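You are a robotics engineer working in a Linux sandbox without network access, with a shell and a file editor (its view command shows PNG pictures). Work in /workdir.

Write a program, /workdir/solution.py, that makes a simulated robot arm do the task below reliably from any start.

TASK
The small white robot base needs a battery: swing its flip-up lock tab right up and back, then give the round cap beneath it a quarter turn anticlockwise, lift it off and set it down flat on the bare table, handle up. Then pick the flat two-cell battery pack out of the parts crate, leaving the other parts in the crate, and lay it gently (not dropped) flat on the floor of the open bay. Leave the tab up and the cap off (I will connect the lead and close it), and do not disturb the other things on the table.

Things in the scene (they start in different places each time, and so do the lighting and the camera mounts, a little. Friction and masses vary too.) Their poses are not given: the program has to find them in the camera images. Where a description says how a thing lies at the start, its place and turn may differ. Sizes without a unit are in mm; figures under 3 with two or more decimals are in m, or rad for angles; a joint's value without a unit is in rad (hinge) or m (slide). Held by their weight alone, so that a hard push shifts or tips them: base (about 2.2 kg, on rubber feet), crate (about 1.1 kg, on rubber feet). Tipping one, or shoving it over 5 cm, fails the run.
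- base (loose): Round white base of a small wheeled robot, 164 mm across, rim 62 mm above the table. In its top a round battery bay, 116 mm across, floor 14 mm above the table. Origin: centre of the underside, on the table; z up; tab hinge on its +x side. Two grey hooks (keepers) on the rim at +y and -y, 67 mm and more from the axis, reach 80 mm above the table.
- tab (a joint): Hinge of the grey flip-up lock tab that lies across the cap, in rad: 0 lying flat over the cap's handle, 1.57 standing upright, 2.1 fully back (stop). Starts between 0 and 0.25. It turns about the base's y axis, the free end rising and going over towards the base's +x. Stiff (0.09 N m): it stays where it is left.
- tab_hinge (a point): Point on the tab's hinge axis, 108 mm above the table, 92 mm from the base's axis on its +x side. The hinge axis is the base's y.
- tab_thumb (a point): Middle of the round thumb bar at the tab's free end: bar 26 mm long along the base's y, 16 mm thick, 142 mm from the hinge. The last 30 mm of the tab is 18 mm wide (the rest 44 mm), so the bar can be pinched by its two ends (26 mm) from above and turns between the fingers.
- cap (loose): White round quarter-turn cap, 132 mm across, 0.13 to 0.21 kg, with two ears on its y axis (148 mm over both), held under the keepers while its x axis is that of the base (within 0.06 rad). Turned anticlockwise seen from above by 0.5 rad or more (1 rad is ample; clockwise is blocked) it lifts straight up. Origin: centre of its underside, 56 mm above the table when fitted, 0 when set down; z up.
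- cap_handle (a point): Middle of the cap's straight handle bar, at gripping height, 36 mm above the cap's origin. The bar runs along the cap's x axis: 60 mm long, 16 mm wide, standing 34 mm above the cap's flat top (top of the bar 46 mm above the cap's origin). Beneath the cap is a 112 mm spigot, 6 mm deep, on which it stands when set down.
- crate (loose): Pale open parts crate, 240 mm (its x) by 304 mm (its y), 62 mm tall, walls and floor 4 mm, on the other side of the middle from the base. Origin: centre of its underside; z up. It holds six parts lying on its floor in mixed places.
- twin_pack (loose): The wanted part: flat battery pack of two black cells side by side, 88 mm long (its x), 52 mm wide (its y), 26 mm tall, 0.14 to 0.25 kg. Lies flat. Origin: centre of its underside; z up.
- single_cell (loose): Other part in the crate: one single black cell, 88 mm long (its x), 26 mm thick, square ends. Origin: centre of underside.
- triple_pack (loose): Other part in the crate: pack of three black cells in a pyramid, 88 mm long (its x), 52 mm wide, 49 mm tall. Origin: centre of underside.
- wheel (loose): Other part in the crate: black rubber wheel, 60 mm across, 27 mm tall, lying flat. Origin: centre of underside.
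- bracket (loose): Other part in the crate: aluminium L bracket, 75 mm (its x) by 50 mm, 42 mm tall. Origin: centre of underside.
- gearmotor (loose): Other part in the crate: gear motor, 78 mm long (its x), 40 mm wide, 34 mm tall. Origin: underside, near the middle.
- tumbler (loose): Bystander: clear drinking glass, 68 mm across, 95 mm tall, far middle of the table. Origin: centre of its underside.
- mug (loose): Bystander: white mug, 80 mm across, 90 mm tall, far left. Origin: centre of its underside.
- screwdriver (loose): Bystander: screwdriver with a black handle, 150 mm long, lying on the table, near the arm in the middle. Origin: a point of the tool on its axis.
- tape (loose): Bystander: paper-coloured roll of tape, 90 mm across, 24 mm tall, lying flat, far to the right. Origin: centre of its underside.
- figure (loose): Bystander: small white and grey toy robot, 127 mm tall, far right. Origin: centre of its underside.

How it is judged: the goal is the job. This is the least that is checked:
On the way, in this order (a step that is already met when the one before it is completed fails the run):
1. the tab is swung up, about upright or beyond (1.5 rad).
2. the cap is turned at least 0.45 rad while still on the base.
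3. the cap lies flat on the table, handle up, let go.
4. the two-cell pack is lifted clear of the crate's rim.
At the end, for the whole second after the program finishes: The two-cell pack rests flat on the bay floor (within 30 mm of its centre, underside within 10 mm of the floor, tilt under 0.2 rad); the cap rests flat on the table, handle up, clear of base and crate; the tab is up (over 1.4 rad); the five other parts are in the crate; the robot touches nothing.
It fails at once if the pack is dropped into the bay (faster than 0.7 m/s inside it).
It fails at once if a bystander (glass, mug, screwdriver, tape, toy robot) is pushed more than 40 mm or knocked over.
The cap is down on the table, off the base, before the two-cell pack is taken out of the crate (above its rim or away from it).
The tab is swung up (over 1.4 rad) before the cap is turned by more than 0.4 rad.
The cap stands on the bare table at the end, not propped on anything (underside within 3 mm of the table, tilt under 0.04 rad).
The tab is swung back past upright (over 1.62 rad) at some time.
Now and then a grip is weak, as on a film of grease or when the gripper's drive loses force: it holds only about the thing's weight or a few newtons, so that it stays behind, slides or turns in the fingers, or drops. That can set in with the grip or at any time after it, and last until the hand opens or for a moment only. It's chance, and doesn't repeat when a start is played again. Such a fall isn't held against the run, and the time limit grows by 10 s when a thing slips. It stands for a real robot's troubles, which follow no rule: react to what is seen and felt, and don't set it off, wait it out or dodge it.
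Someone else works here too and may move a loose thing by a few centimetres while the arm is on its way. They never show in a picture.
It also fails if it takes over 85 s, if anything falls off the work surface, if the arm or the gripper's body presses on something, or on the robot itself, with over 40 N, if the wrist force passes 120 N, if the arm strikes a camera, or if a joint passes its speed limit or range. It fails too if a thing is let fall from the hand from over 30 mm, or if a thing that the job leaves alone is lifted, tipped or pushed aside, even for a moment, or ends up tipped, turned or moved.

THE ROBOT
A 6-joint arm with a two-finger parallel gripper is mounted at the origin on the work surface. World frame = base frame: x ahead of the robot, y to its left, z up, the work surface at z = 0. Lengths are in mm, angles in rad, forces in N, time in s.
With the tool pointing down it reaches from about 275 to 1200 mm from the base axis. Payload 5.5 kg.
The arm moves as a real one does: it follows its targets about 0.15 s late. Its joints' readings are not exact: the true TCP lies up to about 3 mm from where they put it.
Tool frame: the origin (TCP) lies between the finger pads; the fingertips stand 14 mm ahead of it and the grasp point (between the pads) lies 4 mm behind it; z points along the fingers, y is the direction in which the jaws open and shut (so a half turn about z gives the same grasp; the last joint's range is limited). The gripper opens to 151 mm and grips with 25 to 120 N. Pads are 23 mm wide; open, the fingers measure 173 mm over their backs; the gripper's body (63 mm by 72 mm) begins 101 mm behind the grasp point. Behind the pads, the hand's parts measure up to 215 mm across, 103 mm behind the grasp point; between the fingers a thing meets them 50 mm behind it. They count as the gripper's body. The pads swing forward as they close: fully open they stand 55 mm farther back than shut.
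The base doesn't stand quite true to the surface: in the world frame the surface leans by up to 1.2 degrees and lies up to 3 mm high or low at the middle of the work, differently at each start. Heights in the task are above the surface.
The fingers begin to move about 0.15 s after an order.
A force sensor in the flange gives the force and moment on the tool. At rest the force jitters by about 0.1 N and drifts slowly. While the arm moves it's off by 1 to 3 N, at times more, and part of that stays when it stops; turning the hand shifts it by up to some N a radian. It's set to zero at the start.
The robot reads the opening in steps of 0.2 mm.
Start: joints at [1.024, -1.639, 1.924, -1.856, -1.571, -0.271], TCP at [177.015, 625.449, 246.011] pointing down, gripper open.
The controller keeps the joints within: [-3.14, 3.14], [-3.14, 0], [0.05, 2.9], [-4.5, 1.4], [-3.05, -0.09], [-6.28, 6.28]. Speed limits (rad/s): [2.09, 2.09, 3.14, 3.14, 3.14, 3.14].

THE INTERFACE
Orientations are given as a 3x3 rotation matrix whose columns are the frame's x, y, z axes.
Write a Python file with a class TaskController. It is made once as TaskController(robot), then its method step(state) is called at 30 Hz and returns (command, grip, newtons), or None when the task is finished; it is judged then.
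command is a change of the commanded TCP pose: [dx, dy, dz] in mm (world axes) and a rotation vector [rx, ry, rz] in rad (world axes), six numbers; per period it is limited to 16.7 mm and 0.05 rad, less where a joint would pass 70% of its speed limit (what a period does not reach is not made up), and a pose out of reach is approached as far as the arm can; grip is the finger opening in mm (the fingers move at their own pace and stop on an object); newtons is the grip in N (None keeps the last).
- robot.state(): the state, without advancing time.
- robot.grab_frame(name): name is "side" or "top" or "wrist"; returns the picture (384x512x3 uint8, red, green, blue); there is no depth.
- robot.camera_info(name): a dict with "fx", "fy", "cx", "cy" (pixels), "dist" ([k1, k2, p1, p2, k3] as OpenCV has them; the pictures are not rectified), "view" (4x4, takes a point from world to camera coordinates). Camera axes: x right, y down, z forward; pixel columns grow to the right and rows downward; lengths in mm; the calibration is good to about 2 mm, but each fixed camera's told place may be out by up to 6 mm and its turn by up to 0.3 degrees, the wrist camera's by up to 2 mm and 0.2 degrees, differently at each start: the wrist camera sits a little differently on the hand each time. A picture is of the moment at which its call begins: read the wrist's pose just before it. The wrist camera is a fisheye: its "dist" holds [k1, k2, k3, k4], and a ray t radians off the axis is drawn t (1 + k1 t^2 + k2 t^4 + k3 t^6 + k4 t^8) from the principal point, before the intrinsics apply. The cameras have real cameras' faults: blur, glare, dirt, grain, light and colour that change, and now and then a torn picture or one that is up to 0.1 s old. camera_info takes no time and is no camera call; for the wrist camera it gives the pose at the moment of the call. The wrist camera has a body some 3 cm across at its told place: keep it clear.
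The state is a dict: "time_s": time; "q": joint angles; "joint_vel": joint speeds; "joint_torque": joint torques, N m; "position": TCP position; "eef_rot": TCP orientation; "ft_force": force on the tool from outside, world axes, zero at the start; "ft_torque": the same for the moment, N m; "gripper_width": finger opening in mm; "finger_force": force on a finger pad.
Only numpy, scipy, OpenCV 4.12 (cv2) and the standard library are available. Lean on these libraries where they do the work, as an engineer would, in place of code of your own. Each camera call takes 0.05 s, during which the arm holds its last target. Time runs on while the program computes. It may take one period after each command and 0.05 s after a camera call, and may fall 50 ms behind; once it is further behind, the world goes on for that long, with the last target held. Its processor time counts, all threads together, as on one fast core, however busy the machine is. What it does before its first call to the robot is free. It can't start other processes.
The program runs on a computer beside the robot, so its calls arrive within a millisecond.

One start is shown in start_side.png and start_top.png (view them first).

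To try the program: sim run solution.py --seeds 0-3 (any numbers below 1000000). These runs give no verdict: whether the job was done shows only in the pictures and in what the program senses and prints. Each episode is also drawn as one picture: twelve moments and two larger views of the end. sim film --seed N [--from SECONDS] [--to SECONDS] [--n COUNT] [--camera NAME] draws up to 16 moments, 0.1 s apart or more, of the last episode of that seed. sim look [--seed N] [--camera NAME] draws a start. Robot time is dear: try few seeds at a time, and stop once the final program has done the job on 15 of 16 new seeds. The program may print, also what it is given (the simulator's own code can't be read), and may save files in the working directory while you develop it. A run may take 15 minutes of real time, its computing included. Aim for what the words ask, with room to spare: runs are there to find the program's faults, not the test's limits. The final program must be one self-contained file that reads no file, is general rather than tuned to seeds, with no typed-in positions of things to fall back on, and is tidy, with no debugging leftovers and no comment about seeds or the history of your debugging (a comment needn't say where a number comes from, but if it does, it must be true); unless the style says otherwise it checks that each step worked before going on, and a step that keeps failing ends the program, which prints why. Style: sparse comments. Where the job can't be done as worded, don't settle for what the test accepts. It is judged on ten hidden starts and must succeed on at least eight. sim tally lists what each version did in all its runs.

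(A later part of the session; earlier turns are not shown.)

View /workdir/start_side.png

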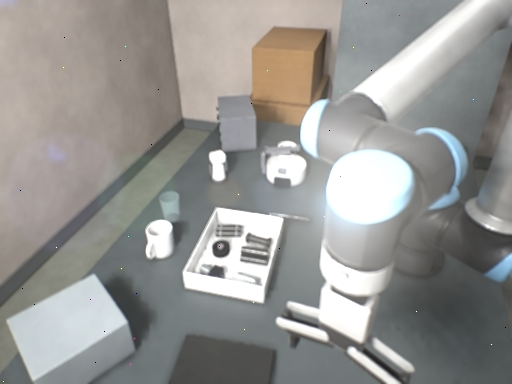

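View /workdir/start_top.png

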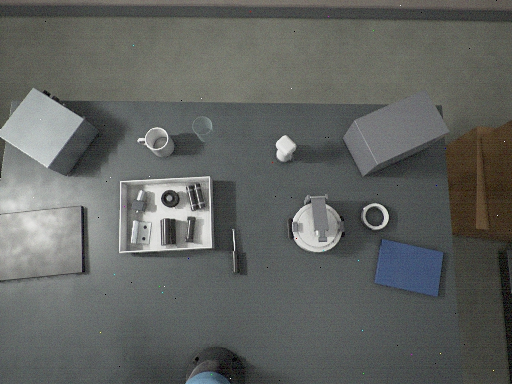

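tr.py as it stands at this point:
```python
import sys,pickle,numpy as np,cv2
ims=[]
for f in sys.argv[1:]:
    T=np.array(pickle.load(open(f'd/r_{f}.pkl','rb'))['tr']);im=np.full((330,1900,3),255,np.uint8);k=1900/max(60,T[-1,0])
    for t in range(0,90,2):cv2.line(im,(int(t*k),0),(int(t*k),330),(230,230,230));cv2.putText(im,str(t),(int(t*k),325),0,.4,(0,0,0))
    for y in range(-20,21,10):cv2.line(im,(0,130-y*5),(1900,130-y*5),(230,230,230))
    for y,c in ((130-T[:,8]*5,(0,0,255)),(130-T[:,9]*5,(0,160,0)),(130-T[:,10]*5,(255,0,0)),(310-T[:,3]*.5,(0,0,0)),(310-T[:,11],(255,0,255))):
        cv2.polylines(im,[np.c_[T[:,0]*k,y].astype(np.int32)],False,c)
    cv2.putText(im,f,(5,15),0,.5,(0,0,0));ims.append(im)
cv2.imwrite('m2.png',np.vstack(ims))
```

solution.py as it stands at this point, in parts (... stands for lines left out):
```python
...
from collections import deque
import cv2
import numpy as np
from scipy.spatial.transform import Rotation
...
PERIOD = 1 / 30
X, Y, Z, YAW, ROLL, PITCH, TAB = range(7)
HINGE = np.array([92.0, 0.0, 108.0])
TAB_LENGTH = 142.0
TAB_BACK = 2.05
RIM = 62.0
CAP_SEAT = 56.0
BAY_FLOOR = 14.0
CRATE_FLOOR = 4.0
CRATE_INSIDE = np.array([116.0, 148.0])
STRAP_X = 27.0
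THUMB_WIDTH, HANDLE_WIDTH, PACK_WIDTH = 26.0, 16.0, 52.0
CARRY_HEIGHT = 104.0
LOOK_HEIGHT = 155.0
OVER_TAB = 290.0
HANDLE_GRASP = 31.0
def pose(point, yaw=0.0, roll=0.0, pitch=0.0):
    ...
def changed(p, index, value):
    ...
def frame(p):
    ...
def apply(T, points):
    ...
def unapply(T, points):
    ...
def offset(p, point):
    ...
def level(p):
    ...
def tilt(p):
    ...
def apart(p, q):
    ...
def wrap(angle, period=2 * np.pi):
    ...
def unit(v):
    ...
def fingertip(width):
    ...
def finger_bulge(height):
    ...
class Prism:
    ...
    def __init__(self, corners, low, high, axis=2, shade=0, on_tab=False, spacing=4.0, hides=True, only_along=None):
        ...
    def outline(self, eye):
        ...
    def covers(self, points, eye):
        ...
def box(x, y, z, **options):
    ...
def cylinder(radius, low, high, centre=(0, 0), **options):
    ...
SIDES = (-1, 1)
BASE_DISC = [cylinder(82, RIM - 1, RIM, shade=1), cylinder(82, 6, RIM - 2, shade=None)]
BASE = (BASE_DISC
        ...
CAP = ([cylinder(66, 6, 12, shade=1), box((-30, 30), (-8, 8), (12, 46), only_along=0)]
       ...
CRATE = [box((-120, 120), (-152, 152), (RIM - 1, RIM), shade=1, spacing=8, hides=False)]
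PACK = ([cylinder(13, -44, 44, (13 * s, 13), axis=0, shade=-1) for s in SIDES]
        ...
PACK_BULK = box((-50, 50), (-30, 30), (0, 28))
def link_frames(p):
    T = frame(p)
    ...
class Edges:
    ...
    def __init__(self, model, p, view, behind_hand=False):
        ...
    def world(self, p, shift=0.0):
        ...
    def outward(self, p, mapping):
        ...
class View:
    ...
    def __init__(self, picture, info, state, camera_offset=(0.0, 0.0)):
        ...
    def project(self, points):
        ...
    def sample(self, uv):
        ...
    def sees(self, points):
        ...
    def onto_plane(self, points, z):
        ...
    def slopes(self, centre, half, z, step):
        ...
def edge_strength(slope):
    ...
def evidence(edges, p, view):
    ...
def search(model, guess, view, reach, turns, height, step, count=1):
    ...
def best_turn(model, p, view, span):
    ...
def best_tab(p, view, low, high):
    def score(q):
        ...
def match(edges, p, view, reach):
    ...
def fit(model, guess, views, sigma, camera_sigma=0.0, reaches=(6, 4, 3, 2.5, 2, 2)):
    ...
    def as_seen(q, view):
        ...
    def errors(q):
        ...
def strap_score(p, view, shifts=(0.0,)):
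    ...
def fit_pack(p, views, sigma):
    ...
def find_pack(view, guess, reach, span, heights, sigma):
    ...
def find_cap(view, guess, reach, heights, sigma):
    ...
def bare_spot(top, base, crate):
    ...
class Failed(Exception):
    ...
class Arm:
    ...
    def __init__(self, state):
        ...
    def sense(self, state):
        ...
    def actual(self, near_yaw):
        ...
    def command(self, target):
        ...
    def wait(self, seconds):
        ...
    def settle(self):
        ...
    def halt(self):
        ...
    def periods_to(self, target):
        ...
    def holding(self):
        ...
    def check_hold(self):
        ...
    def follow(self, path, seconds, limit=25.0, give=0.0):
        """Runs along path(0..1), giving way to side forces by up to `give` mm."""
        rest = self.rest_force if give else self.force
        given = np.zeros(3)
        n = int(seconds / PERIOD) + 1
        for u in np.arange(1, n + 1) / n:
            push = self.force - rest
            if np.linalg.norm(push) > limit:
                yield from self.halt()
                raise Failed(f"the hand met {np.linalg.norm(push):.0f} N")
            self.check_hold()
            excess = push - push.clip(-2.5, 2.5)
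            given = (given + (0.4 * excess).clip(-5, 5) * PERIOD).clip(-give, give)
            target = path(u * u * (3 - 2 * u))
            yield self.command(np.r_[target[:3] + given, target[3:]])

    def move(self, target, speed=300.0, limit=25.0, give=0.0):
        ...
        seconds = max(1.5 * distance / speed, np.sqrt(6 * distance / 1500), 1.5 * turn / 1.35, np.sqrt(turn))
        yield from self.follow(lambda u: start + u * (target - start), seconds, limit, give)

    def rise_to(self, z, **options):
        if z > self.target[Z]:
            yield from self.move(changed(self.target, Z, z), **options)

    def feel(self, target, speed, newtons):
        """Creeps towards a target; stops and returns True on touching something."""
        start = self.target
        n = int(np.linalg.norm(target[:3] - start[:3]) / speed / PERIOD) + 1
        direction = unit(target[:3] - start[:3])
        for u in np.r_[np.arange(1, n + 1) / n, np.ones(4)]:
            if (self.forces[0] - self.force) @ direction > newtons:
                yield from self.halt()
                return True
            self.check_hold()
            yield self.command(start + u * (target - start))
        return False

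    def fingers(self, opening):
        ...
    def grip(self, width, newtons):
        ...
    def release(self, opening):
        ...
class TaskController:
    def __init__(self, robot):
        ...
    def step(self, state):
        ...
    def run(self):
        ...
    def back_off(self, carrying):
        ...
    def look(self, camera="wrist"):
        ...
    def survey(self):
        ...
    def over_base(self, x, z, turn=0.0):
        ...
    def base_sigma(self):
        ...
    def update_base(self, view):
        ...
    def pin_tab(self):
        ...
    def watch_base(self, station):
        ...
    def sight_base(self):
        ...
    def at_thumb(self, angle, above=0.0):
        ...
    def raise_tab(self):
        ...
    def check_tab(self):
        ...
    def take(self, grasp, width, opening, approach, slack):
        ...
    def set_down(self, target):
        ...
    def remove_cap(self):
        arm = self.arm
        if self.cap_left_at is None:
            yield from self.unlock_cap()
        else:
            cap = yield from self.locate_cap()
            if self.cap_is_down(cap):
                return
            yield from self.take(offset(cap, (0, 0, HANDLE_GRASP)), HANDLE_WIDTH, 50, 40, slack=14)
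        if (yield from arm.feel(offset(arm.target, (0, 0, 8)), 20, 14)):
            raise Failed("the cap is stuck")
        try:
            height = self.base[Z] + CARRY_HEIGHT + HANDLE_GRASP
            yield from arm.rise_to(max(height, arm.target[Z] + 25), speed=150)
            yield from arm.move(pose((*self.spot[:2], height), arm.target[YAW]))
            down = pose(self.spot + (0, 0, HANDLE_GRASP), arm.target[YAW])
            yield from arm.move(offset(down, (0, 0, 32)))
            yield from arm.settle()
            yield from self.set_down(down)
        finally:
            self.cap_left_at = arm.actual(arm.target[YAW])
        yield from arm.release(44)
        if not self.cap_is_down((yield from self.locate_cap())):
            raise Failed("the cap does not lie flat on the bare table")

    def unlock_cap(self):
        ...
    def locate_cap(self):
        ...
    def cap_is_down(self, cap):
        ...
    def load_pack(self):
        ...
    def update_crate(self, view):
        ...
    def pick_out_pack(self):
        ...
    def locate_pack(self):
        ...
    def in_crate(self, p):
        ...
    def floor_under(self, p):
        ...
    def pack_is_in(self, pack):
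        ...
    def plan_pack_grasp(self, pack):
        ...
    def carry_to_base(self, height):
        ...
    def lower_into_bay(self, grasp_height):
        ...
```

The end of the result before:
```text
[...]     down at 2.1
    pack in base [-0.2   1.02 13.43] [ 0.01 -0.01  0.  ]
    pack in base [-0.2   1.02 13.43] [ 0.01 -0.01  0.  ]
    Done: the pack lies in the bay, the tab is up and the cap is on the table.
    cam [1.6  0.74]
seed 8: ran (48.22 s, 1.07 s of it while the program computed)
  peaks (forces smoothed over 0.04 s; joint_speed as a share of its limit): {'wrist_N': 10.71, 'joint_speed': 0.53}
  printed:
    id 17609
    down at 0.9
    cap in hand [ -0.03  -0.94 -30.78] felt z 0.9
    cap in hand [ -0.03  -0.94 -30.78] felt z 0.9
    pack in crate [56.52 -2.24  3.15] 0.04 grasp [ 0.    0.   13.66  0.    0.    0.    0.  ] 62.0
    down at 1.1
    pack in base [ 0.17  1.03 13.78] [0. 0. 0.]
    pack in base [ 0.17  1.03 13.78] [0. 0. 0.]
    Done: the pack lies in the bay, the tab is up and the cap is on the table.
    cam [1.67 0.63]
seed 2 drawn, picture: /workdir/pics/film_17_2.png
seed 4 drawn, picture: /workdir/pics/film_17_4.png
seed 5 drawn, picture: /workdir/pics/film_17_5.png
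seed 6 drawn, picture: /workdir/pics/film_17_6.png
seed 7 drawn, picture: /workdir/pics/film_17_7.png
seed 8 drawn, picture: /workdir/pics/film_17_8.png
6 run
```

```bash
cd /workdir; sed -i 's/(310-T\[:,11\],(255,0,255)))/(310-T[:,11],(255,0,255)),(310-T[:,13],(0,160,255)))/' tr.py; python3 tr.py 16246 13989 14211 16310 14520 17609; sim film --seed 2 --from 32 --to 37 --n 8 --camera wrist
```

View /workdir/m2.png

```text
picture: /workdir/pics/part_0_2.png
```

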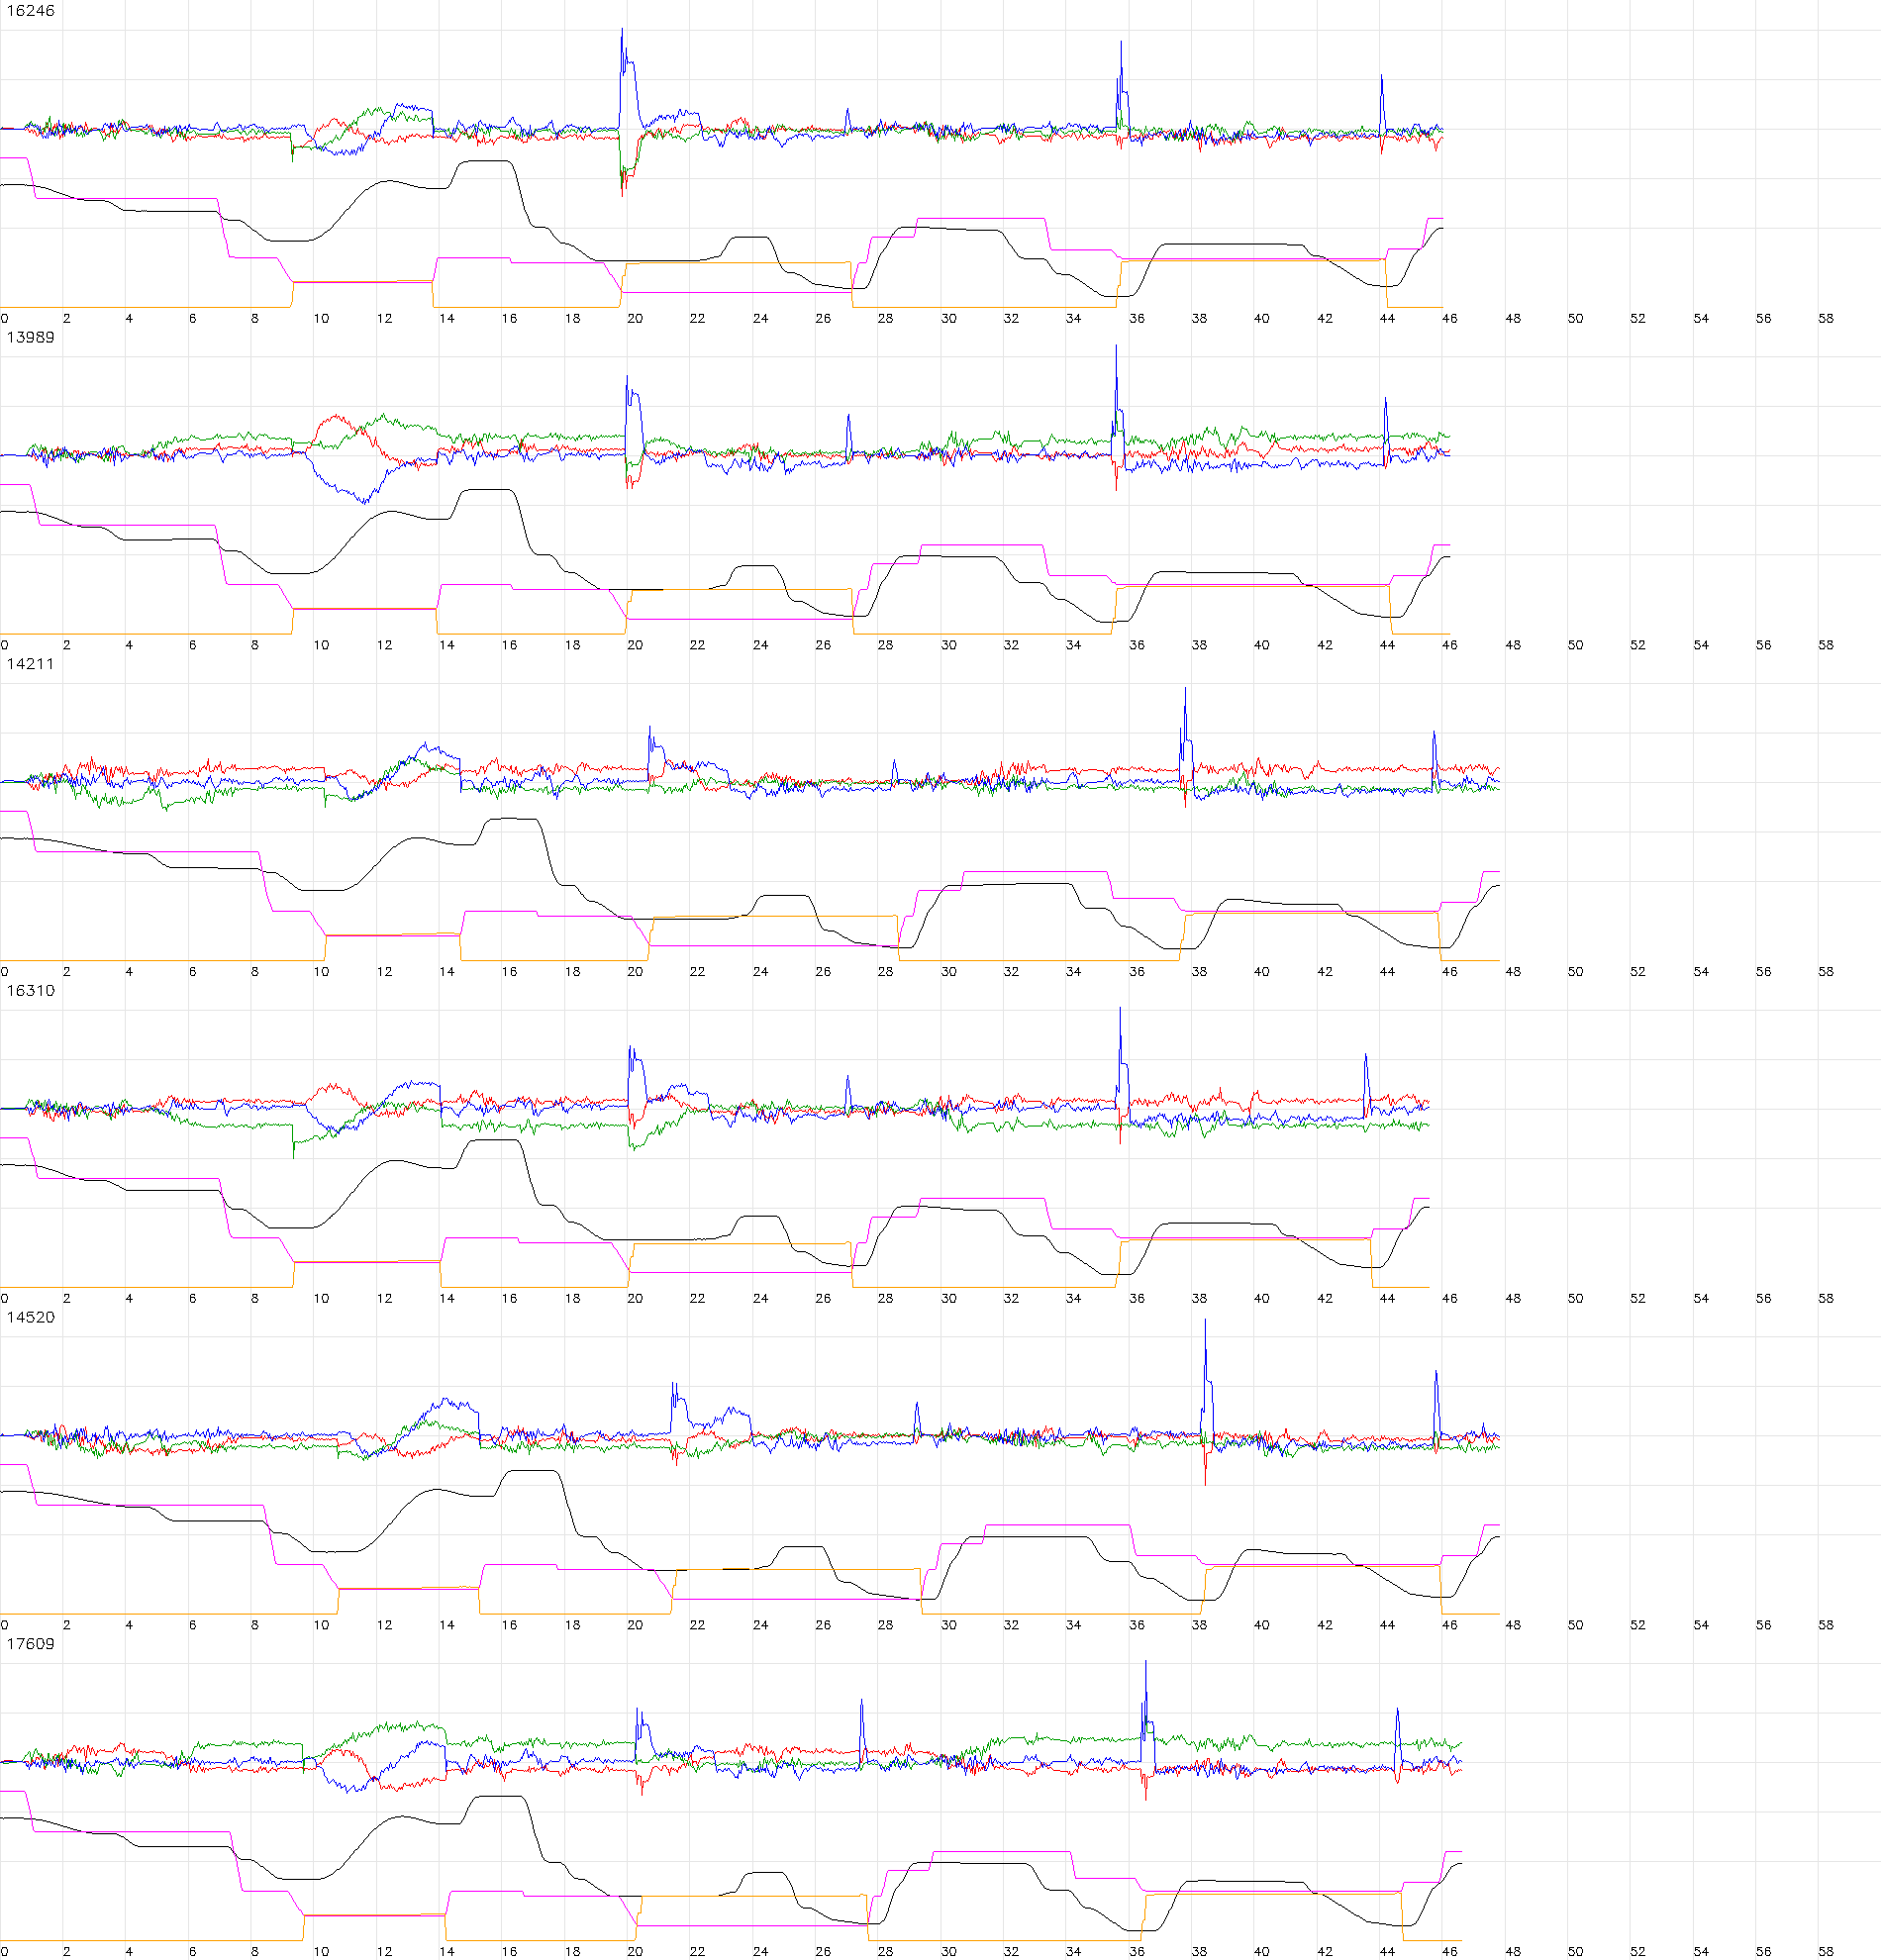

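```bash
cd /workdir; cat > e3.py <<'E'
exec(open('ed.py').read())
rep("rest = self.rest_force if give else self.force","rest = self.force if self.held_width is None else self.rest_force")
rep('''    def feel(self, target, speed, newtons):
        """Creeps towards a target; stops and returns True on touching something."""''','''    def feel(self, target, speed, newtons, rest=None):
        """Creeps towards a target; stops and returns True when resisted (a sudden rise, or a rise above `rest`)."""''')
rep("if (self.forces[0] - self.force) @ direction > newtons:","if ((self.forces[0] if rest is None else rest) - self.force) @ direction > newtons:")
rep("(0, 0, 8)), 20, 14)):","(0, 0, 8)), 20, 14, rest=arm.rest_force)):")
open('solution.py','w').write(s)
E
python3 e3.py; cat > inj.py <<'E'

def _cap(s):return s.arm.held_width is not None and s.arm.held_width<19
def _tab(s):return s.arm.held_width is not None and 20<s.arm.held_width<30
def _pack(s):return s.arm.held_width is not None and s.arm.held_width>45
def _d(s,st):return apart(st['position'],s.base)
def _z(s,st):return st['position'][2]-s.base[2]
TR={'tab':lambda s,st:_tab(s) and _z(s,st)>215,
 'turn':lambda s,st:_cap(s) and s.arm.target[3]-s.base[3]>.5,
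 'caplift':lambda s,st:_cap(s) and _z(s,st)>110,
 'cap20':lambda s,st:_cap(s) and _d(s,st)>4,
 'cap50':lambda s,st:_cap(s) and _d(s,st)>25,
 'cap90':lambda s,st:_cap(s) and _d(s,st)>60,
 'cap150':lambda s,st:_cap(s) and _d(s,st)>130,
 'packlift':lambda s,st:_pack(s) and _z(s,st)>55,
 'packcrate':lambda s,st:_pack(s) and _z(s,st)>112 and np.linalg.norm(st['joint_vel'][0])>.1,
 'packtable':lambda s,st:_pack(s) and _d(s,st)<230,
 'packrim':lambda s,st:_pack(s) and _d(s,st)<77,
 'packbay':lambda s,st:_pack(s) and _d(s,st)<5,
}
_step=TaskController.step
def step(s,st):
    if getattr(s,'until',0)>st['time_s']-.2 and hasattr(s,'w0'):st=dict(st,gripper_width=s.w0)
    return _step(s,st)
TaskController.step=step
def inject(s,st,r):
    if not hasattr(s,'todo'):s.todo=list(PLAN[s.id]);s.until=0
    t=st['time_s']
    if s.todo:
        k=s.todo[0]
        if k=='movebase' and len(LOG['views'])==4:s.base[:2]+=[25,-25];s.base_views=[];s.todo.pop(0);print('INJ',k)
        elif k=='movebase2' and _pack(s):s.base[:2]+=[-25,30];s.base[3]+=.15;s.todo.pop(0);print('INJ',k)
        elif k in TR and t>s.until+1 and TR[k](s,st):print('INJ',k,round(t,1));s.todo.pop(0);s.until=t+(.8 if k in('tab','turn') else .3);s.w0=st['gripper_width'];s.dw=12 if k in('tab','turn') else 4
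    if t<s.until:return r[0],s.w0+s.dw,r[2]
    return r
E
mk(){ (cat solution.py dev_tail.py inj.py; echo "PLAN=$1") > devi.py; }
mk "{'14935':['caplift','packtable'],'12635':['tab','cap150','movebase2'],'16246':['movebase','cap50','packlift'],'14006':['turn','cap90','packrim']}"; sim run devi.py --seeds 0-3
```

```text
seed 0: ran (61.04 s, 1.84 s of it while the program computed)
  peaks (forces smoothed over 0.04 s; joint_speed as a share of its limit): {'wrist_N': 19.03, 'joint_speed': 0.47}
  printed:
    id 14935
    INJ caplift 22.5
    23.0 s, taking the cap off: the grip slipped (opening 6 mm)
    down at 1.6
    cap in hand [  1.41   1.12 -35.19] felt z 1.6
    cap in hand [  1.41   1.12 -35.19] felt z 1.6
    pack in crate [56.73 -1.92  2.76] 0.01 grasp [ 0.    0.   13.66  0.    0.    0.    0.  ] 62.0
    INJ packtable 43.9
    44.4 s, putting the pack in: the grip slipped (opening 42 mm)
    pack in crate [-106.44  339.69    2.88] -0.5 grasp [ 0.    0.   13.66  0.    0.    0.    0.  ] 62.0
    down at 1.8
    pack in base [-0.53 -1.8  13.99] [-0.01 -0.01  0.  ]
    pack in base [-0.53 -1.8  13.99] [-0.01 -0.01  0.  ]
    Done: the pack lies in the bay, the tab is up and the cap is on the table.
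    cam [2.15 0.27]
seed 1: ran (64.6 s, 1.42 s of it while the program computed)
  peaks (forces smoothed over 0.04 s; joint_speed as a share of its limit): {'wrist_N': 9.26, 'joint_speed': 0.68}
  printed:
    id 12635
    INJ tab 12.7
    13.7 s, raising the tab: the grip slipped (opening 30 mm)
    INJ cap150 32.7
    33.2 s, taking the cap off: the grip slipped (opening 6 mm)
    down at 5.7
    cap in hand [  0.45  -0.29 -31.07] felt z 5.7
    cap in hand [  0.45  -0.29 -31.07] felt z 5.7
    pack in crate [55.58 -3.27  3.32] -0.06 grasp [ 0.    0.   13.66  0.    0.    0.    0.  ] 62.0
    INJ movebase2
    down at 4.7
    pack in base [-0.5 -0.1 13.7] [-0.    0.   -0.01]
    pack in base [-0.5 -0.1 13.7] [-0.    0.   -0.01]
    Done: the pack lies in the bay, the tab is up and the cap is on the table.
    cam [1.96 1.82]
seed 2: ran (65.11 s, 2.59 s of it while the program computed)
  peaks (forces smoothed over 0.04 s; joint_speed as a share of its limit): {'wrist_N': 90.21, 'joint_speed': 0.53}
  printed:
    id 16246
    INJ movebase
    INJ cap50 24.0
    24.6 s, taking the cap off: the grip slipped (opening 6 mm)
    down at 1.3
    cap in hand [  0.15   0.72 -32.71] felt z 1.3
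    cap in hand [  0.15   0.72 -32.71] felt z 1.3
    pack in crate [  58.2  -102.51    2.83] 0.02 grasp [ 0.07  0.83 17.58  0.   -0.18  0.    0.  ] 58.0
    INJ packlift 45.8
    46.3 s, putting the pack in: the grip slipped (opening 41 mm)
    pack in crate [ 65.26 -67.25  20.43] 0.2 grasp [ 0.35 -0.1  13.65  0.    0.    0.    0.  ] 62.0
    52.6 s, putting the pack in: the fingers closed to 25 mm instead of 52
    pack in crate [ 67.2  -77.06   2.68] 0.22 grasp [ 0.    0.   13.66  0.    0.    0.    0.  ] 62.0
    58.1 s, putting the pack in: the fingers came down on something
    pack in crate [ 67.37 -77.08   2.69] 0.22 grasp [ 0.    0.   13.66  0.    0.    0.    0.  ] 62.0
    63.2 s, putting the pack in: the fingers came down on something
    Stopped: putting the pack in kept failing.
    cam [ 2.73 -0.23]
seed 3: ran (64.13 s, 3.35 s of it while the program computed)
  peaks (forces smoothed over 0.04 s; joint_speed as a share of its limit): {'wrist_N': 34.03, 'joint_speed': 0.64}
  printed:
    id 14006
    INJ turn 22.0
    23.0 s, taking the cap off: the grip slipped (opening 22 mm)
    INJ cap90 30.4
    30.9 s, taking the cap off: the grip slipped (opening 6 mm)
    down at -0.6
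    cap in hand [  0.53  -0.33 -34.89] felt z -0.6
    cap in hand [  0.53  -0.33 -34.89] felt z -0.6
    pack in crate [55.25 -3.64  2.81] 0.08 grasp [ 0.    0.   13.66  0.    0.    0.    0.  ] 62.0
    INJ packrim 54.4
    54.9 s, putting the pack in: the grip slipped (opening 54 mm)
    56.7 s, putting the pack in: the pack is not to be seen
    59.1 s, putting the pack in: the pack is not to be seen
    61.3 s, putting the pack in: the pack is not to be seen
    Stopped: putting the pack in kept failing.
    cam [1.1  0.35]
seed 0 drawn, picture: /workdir/pics/film_21_0.png
seed 1 drawn, picture: /workdir/pics/film_21_1.png
seed 2 drawn, picture: /workdir/pics/film_21_2.png
seed 3 drawn, picture: /workdir/pics/film_21_3.png
4 run
```

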